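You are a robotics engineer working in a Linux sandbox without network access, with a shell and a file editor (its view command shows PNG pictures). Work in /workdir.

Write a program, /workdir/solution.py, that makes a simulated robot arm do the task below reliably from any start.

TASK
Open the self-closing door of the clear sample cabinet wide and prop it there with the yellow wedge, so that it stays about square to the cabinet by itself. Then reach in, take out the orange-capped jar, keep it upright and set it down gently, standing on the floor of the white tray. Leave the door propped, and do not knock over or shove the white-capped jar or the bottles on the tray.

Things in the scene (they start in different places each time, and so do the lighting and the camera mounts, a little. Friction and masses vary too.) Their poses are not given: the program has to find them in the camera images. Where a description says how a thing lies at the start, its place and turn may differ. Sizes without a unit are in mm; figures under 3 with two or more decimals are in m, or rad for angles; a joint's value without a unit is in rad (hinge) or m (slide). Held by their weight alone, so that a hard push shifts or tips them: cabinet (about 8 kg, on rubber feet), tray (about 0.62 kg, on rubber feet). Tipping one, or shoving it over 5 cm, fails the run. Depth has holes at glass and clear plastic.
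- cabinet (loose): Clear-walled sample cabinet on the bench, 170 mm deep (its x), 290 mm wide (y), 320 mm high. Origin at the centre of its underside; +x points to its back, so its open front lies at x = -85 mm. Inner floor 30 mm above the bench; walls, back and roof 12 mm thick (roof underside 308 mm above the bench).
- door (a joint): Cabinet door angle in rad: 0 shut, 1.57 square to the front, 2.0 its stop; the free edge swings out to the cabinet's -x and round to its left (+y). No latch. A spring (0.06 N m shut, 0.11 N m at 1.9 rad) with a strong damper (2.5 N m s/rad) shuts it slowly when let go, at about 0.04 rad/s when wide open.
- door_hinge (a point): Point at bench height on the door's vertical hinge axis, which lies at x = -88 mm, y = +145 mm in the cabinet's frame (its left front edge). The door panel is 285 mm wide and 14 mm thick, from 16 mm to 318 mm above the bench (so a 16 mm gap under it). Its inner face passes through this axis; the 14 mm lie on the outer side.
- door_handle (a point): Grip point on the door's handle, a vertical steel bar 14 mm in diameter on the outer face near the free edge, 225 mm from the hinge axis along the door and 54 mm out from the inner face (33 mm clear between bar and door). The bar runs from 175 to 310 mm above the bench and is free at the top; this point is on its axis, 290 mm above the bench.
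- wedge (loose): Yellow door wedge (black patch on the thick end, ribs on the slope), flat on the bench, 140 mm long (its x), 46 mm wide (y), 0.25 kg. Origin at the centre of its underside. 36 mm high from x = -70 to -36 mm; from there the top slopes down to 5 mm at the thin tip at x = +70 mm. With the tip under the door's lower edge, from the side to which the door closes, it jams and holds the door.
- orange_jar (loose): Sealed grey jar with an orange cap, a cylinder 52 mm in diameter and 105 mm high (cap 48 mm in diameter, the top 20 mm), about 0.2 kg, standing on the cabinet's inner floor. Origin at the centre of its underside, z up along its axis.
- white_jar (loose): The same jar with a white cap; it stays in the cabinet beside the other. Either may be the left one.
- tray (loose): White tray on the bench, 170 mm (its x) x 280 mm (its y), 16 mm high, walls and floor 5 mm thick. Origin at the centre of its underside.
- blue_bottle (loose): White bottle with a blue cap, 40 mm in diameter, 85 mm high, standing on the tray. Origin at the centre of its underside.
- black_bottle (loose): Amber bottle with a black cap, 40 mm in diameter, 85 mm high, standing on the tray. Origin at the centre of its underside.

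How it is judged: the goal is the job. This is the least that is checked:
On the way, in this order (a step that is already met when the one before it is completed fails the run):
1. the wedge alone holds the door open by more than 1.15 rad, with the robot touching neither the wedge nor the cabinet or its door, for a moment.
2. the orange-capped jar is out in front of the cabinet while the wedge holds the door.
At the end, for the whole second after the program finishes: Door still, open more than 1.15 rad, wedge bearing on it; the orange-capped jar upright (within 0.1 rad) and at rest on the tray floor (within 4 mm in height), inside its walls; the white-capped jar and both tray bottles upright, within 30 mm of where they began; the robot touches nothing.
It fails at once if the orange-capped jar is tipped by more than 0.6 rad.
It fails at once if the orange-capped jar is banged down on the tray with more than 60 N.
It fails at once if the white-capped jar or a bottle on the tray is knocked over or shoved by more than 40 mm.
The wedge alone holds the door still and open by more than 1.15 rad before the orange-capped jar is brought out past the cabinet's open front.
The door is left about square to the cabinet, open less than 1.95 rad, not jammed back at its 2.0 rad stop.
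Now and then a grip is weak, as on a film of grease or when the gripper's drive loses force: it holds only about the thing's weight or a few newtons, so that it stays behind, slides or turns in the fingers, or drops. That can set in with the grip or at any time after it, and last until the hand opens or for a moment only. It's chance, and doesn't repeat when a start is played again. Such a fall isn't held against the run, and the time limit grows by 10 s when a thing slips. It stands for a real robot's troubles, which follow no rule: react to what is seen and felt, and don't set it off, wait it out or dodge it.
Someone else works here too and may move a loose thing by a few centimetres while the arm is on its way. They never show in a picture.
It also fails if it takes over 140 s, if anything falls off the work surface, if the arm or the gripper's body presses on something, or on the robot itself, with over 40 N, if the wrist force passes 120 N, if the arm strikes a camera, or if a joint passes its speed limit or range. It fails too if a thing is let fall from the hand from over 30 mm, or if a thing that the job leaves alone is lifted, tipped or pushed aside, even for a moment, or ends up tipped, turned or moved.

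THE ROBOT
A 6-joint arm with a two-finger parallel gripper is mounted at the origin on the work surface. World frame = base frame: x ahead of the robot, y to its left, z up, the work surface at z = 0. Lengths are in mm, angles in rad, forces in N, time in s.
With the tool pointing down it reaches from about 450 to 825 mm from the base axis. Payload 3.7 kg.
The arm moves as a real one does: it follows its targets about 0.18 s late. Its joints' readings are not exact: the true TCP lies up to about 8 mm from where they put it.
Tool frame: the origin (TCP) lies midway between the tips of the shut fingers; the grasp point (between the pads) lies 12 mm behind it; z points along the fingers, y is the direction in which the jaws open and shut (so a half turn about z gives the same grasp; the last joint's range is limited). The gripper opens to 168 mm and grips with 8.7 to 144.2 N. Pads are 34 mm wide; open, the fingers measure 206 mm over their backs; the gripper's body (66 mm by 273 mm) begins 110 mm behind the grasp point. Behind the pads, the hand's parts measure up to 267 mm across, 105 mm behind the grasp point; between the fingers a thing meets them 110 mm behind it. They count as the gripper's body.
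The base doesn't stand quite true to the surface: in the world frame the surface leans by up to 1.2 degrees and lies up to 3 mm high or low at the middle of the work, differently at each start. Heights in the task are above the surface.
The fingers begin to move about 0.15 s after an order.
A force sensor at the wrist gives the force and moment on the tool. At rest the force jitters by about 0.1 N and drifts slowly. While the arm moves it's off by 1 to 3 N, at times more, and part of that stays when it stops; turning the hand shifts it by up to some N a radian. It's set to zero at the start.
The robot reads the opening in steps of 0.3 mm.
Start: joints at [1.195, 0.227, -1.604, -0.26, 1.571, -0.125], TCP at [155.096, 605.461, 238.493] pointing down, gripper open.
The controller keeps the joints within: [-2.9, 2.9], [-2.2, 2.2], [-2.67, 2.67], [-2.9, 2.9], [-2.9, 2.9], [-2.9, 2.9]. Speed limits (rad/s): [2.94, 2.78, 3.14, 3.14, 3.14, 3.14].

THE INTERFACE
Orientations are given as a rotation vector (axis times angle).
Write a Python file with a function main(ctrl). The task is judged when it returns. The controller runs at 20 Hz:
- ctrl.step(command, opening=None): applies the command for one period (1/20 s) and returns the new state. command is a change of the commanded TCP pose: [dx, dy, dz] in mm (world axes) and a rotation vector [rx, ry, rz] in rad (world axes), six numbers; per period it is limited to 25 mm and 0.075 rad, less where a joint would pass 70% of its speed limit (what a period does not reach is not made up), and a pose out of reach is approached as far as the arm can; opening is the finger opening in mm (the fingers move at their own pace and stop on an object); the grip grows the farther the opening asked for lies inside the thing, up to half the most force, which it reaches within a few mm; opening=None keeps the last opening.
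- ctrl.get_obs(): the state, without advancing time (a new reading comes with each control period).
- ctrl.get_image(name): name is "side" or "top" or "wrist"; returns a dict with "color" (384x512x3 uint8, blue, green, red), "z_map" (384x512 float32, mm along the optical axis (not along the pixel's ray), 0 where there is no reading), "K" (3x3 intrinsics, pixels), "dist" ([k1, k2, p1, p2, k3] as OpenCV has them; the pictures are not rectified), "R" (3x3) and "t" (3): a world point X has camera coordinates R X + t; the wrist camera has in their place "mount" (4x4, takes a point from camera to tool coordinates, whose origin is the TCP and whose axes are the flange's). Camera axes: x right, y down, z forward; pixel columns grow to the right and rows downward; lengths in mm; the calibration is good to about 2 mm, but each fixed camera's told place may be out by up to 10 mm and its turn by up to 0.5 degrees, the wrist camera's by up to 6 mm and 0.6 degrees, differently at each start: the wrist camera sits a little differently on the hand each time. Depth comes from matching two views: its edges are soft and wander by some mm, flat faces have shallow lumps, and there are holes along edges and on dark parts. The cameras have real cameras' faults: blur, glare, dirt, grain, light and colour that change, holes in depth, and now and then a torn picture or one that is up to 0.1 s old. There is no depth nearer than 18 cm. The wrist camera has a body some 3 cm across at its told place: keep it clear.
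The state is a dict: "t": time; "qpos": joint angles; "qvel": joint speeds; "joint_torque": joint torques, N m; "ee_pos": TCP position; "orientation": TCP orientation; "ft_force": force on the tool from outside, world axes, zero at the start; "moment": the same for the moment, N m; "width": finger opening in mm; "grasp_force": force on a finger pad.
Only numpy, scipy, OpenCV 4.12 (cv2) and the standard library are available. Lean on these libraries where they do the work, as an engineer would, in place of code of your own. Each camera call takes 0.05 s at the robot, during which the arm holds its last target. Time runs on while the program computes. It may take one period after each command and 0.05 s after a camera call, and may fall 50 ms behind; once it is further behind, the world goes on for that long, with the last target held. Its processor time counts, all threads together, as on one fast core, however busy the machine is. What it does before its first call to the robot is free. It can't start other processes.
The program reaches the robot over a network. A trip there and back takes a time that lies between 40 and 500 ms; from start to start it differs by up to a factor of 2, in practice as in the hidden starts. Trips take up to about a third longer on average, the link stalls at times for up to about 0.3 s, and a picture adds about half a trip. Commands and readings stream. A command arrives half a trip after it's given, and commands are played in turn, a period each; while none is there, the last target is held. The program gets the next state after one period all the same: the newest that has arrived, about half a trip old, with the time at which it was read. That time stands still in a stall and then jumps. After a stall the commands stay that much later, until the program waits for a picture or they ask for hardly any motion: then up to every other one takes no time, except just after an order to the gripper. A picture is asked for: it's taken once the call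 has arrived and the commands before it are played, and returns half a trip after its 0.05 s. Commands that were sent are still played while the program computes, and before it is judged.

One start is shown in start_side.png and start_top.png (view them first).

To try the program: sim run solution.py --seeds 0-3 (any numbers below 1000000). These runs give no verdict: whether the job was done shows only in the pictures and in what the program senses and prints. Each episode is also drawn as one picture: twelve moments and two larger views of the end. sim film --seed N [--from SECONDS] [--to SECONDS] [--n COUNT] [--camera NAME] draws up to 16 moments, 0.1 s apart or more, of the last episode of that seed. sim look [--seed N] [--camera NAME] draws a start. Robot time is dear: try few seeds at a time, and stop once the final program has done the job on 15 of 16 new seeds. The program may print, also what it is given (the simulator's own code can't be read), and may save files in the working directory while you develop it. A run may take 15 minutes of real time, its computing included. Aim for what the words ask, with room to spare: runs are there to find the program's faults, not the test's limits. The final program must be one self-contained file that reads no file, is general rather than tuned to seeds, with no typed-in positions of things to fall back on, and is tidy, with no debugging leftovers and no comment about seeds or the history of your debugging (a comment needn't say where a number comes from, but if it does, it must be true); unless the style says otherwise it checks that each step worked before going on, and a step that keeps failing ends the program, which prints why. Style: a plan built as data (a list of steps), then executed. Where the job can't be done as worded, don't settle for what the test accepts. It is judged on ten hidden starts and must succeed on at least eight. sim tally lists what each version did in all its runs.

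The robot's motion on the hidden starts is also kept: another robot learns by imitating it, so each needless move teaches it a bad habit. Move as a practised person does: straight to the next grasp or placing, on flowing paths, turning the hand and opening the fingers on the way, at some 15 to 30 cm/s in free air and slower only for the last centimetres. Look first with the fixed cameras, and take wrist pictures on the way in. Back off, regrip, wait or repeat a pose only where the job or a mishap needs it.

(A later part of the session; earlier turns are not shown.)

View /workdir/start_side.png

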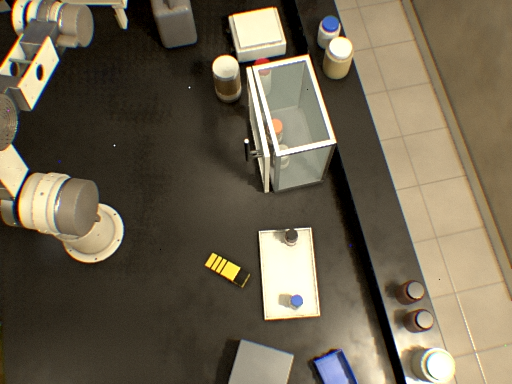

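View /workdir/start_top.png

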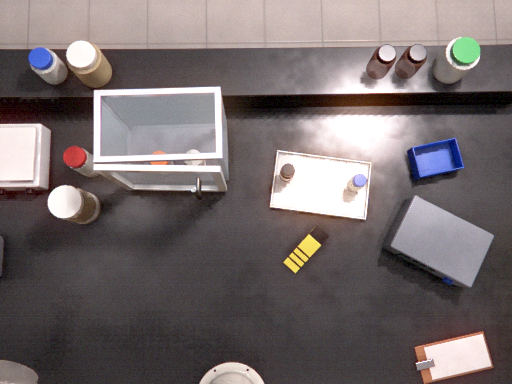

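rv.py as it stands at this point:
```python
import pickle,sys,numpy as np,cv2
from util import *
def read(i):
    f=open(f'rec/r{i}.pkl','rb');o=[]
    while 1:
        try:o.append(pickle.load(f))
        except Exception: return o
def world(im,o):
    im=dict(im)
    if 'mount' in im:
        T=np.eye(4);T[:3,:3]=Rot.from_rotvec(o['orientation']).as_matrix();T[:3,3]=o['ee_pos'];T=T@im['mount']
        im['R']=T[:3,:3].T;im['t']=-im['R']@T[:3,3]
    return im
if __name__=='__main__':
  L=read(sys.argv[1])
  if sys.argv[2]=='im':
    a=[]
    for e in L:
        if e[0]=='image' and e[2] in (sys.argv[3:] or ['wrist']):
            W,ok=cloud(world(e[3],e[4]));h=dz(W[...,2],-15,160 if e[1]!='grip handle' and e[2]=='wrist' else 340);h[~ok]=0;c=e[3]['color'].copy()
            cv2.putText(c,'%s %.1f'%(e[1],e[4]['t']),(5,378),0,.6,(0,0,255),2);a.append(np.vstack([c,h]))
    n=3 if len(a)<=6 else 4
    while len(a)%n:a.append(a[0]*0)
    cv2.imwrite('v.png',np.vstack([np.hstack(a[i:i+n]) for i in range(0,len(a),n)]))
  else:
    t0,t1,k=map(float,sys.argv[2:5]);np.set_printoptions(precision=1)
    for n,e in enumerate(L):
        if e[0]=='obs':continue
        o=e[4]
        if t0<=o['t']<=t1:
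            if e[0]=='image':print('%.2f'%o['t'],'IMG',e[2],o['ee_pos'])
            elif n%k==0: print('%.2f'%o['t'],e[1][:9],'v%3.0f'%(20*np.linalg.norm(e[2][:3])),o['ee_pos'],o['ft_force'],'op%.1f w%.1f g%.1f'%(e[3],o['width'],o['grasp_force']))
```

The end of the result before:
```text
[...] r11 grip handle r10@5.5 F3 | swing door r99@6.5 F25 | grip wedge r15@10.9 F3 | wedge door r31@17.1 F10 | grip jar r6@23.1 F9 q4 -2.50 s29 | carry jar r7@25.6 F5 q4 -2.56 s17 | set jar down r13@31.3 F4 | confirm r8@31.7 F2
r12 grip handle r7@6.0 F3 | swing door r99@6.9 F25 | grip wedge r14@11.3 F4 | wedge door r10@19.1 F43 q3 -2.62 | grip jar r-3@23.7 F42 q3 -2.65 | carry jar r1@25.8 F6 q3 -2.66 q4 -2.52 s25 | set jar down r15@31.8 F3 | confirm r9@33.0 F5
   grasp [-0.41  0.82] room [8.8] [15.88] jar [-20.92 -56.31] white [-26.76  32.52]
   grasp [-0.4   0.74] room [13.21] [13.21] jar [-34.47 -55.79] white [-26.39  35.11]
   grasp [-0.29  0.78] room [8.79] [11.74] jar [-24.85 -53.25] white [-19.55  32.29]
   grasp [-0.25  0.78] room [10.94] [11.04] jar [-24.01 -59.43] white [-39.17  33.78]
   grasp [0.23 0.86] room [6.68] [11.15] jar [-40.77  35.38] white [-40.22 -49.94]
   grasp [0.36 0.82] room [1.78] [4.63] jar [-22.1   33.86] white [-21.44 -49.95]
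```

```bash
cd /workdir; cat rec/r12.txt; python3 rv.py 12 15 26 3; python3 rv.py 7 25 27 3; sim film --seed 6 --from 17 --to 25 --n 12 --camera side
```

```text
0.8 survey cpu 0.88 door [0.06 0.79 0.02] cab [655.6   13.08   0.09] wedge [ 351.   -261.      2.39] gf 0.0 
6.8 grip handle cpu 0.40 door [-0.01  6.2   0.  ] cab [655.29  13.98   0.09] gf 13.3 [ 0.93  3.01 -4.68]
10.4 swing door cpu 0.37 door [1.86 9.95 0.04] gf 0.0 
15.8 grip wedge cpu 0.76 door [ 1.63 15.65  0.04] wedge [ 352.7  -255.09    2.33] gf 26.7 
19.7 wedge door cpu 0.19 door [ 1.75 19.66  0.  ] wedge [392.17 132.36   1.48] gf 25.8 
   grasp [0.36 0.82] room [1.78] [4.63] jar [-22.1   33.86] white [-21.44 -49.95]
25.2 grip jar cpu 0.80 door [ 1.68 24.99  0.  ] cab [650.83  10.65   0.06] jar [626.66  43.06  30.24] [ 577. -235.  620. -401.] gf 23.0 
   held [-3.97  0.2 ] [-4.53  1.11] top over tcp 33.4
29.6 carry jar cpu 0.59 door [ 1.68 24.99  0.  ] jar [626.66  43.06  30.24] [ 577. -235.  620. -401.] gf 23.0 
   held [-3.94  1.04] [-4.37  1.49] top over tcp 34.1
32.3 set jar down cpu 0.65 door [ 1.68 24.99  0.  ] jar [ 588.51 -314.58    5.  ] [ 580. -233.  620. -402.] gf 23.1 
34.2 confirm cpu 0.24 door [ 1.69 33.73  0.  ] gf 0.0 
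15.01 grip wedg v 17 [ 383.7 -289.5   52.7] [-0.2 -0.6  0.2] op66.0 w66.0 g0.0
15.17 grip wedg v  0 [ 383.4 -287.3   38.7] [-0.1 -0.3  0.2] op45.2 w66.0 g0.0
15.65 IMG top [ 383.5 -287.2   21. ]
15.75 grip wedg v  0 [ 383.5 -287.3   21.1] [-0.6 -0.8  0.2] op45.2 w47.0 g0.3
15.90 wedge doo v  3 [ 383.6 -287.3   21.1] [-1.4  0.6  4.4] op45.2 w45.7 g27.0
16.05 wedge doo v 56 [ 383.6 -287.3   21.1] [-1.9  0.9  8.1] op45.2 w45.7 g27.0
16.20 wedge doo v 82 [ 383.6 -287.3   21.1] [-2.   1.   8.1] op45.2 w45.7 g27.0
16.35 wedge doo v154 [ 383.2 -286.9   20.8] [ 0.5 -1.2  1.4] op45.2 w46.0 g19.3
16.50 wedge doo v200 [ 381.4 -285.    23.8] [-0.5 -0.1 -3.5] op45.2 w45.7 g18.7
16.65 wedge doo v200 [ 383.6 -284.2   36.5] [ 0.3 -3.1 -2.1] op45.2 w45.7 g24.2
16.80 wedge doo v200 [ 388.  -271.2   45. ] [-0.5 -2.4 -1.3] op45.2 w45.7 g24.2
16.95 wedge doo v200 [ 391.8 -243.7   44.7] [-0.4 -1.4 -1.5] op45.2 w45.7 g24.2
17.05 wedge doo v200 [ 395.  -224.1   44.1] [-0.7 -1.7 -2.7] op45.2 w45.7 g24.2
17.24 wedge doo v200 [ 400.1 -187.3   43.2] [-0.1 -0.8 -2.4] op45.2 w45.7 g24.2
17.40 wedge doo v200 [ 402.9 -159.6   43. ] [-0.3  3.1 -2.8] op45.2 w45.7 g24.2
17.55 wedge doo v199 [ 404.2 -143.    42.7] [ 0.3 -2.2 -3.3] op45.2 w45.7 g24.2
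17.70 wedge doo v137 [ 406.2 -116.2   42.2] [ 0.  -0.3 -3.3] op45.2 w45.7 g24.2
17.86 wedge doo v 84 [409.  -84.8  42. ] [ 0.4 -0.8 -2.6] op45.2 w45.7 g24.2
18.00 wedge doo v 83 [411.4 -56.5  41.7] [-1.2 -1.  -2.8] op45.2 w45.7 g24.2
18.15 wedge doo v 90 [414.2 -27.7  41.5] [ 0.4 -0.6 -2.8] op45.2 w45.7 g24.2
18.30 wedge doo v 88 [416.3  -6.9  37.7] [ 0.3  0.2 -1.3] op45.2 w45.7 g24.2
18.46 wedge doo v 66 [414.    4.6  27.5] [-1.1 -5.8 22. ] op45.2 w45.7 g24.8
18.60 wedge doo v 56 [416.6  12.3  26.8] [ 1.2 -9.3 33.9] op45.2 w45.7 g24.8
18.74 wedge doo v 56 [416.2  25.   26.8] [ 0.9 -8.3 30.8] op45.2 w45.7 g24.9
18.90 wedge doo v 56 [415.   38.7  26.8] [ 0.8 -9.  35.1] op45.2 w45.7 g25.0
19.05 wedge doo v 56 [412.5  48.8  26.9] [ 2.6 -8.1 34.1] op45.2 w45.7 g25.0
19.20 wedge doo v 36 [408.5  55.7  27. ] [  3.4 -14.8  32.5] op45.2 w45.7 g25.1
19.35 wedge doo v  3 [404.4  62.3  27. ] [  3.4 -16.6  31.6] op45.2 w45.7 g25.2
19.50 wedge doo v  0 [400.7  69.6  27. ] [  0.7 -17.1  36.3] op66.0 w45.7 g25.6
19.66 wedge doo v  0 [397.3  77.3  27.1] [  0.3 -17.1  38.2] op66.0 w45.7 g25.8
19.80 grip jar v 75 [395.4  82.2  27.1] [  1.5 -15.   36. ] op66.0 w45.7 g25.7
19.96 grip jar v168 [392.3  87.   25.5] [-0.2  0.1 -0.5] op66.0 w50.0 g0.7
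20.10 grip jar v244 [389.3  88.4  23.6] [-0.4 -0.3  0.1] op59.0 w64.5 g0.0
20.15 grip jar v280 [388.8  88.4  23.3] [0.1 0.2 0.6] op59.0 w65.4 g0.0
20.41 grip jar v280 [385.7  87.3  38.6] [-0.8  1.3 -0.8] op59.0 w66.0 g0.0
20.56 grip jar v229 [393.   76.1  59.4] [ 0.4 -0.6  4.7] op59.0 w60.2 g0.0
20.70 grip jar v116 [394.8  56.8  64.1] [-1.3  0.8  0.6] op59.0 w58.9 g0.0
20.85 grip jar v149 [399.9  19.8  67.4] [-1.3 -0.7  0.8] op59.0 w58.9 g0.0
21.00 grip jar v149 [406.6 -21.2  71.6] [-0.9 -1.1  0.4] op59.0 w58.9 g0.0
21.15 grip jar v149 [414.3 -56.8  75.6] [-1.5 -3.5 -0.6] op59.0 w58.9 g0.0
21.30 grip jar v149 [428.5 -68.6  80.9] [ 0.1 -2.3 -0.1] op59.0 w58.9 g0.0
21.45 grip jar v149 [446.6 -60.6  86.1] [0.2 0.4 1.1] op59.0 w58.9 g0.0
21.60 grip jar v149 [465.2 -49.3  91.2] [ 0.2 -1.9  0.3] op59.0 w58.9 g0.0
21.73 grip jar v146 [481.6 -38.9  95.5] [-0.7  0.4  1.3] op59.0 w58.9 g0.0
21.90 grip jar v 68 [501.6 -25.4 100.1] [-0.2  1.   1.5] op59.0 w58.9 g0.0
22.06 grip jar v  2 [519.7 -12.8 103.6] [-0.4 -0.3  0.1] op59.0 w58.9 g0.0
22.68 IMG top [570.7  15.8 120. ]
23.16 IMG wrist [571.5  16.4 119.9]
23.21 grip jar v  3 [571.5  16.4 119.9] [-0.  -0.2  0.6] op59.0 w58.9 g0.0
23.34 grip jar v 56 [571.5  16.3 119.9] [ 0.  -0.2  0.3] op59.0 w58.9 g0.0
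23.50 grip jar v 89 [571.5  16.3 119.9] [-0.4 -0.1  0.4] op59.0 w58.9 g0.0
23.65 grip jar v 89 [572.1  16.2 120.2] [ 0.1 -0.6  0.6] op59.0 w58.9 g0.0
23.80 grip jar v 86 [577.1  17.6 121.1] [-0.3 -0.1  2.1] op59.0 w58.9 g0.0
23.95 grip jar v 61 [584.5  23.5 113.5] [-0.5  0.1  0.1] op59.0 w58.9 g0.0
24.10 grip jar v 50 [594.   29.6 105.5] [ 0.5 -0.  -0.4] op59.0 w58.9 g0.0
24.25 grip jar v 39 [605.4  34.1 101.8] [ 0.2 -0.6  0.1] op59.0 w58.9 g0.0
24.40 grip jar v  6 [614.7  37.8  98.5] [ 0.3 -0.4  0.4] op59.0 w58.9 g0.0
24.99 IMG top [632.4  44.9  97.5]
25.21 carry jar v  2 [632.6  44.9  97.6] [-0.6 -0.6  2.2] op51.0 w51.6 g23.0
25.38 carry jar v 37 [632.6  44.9  97.6] [-0.8 -1.1  4. ] op51.0 w51.6 g23.0
25.51 carry jar v 50 [632.7  45.   97.6] [-0.9 -1.4  5.1] op51.0 w51.6 g23.0
25.67 carry jar v 10 [632.7  45.   97.6] [-0.8 -0.5  2.5] op51.0 w51.6 g23.0
25.82 carry jar v  0 [632.1  45.2  99.1] [ 0.3  0.  -2.5] op51.0 w51.6 g23.0
25.00 grip jar v 57 [581.7 144.9 117.6] [-0.1  0.8  0.2] op59.0 w58.9 g0.0
25.16 grip jar v 58 [582.4 144.7 117.8] [ 0.2  0.3 -0.1] op59.0 w58.9 g0.0
25.30 grip jar v 75 [585.8 145.1 117.3] [-0.3  0.1 -0.3] op59.0 w58.9 g0.0
25.46 grip jar v 89 [591.9 148.8 113.5] [ 0.1  0.6 -0.8] op59.0 w58.9 g0.0
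25.58 grip jar v 71 [597.4 152.  110.5] [ 0.4  0.8 -0.2] op59.0 w58.9 g0.0
25.76 grip jar v 51 [606.  155.7 107.7] [-0.3  0.6 -0. ] op59.0 w58.9 g0.0
25.90 grip jar v 47 [615.1 156.1 105.8] [0.4 1.2 0.9] op59.0 w58.9 g0.0
26.04 grip jar v 16 [625.2 152.6 101.4] [1.  0.7 0.3] op59.0 w58.9 g0.0
26.19 grip jar v  0 [634.8 148.   95.8] [ 0.6  0.5 -1.1] op51.0 w58.9 g0.0
26.91 IMG top [655.8 138.1  93.4]
picture: /workdir/pics/part_1_6.png
```

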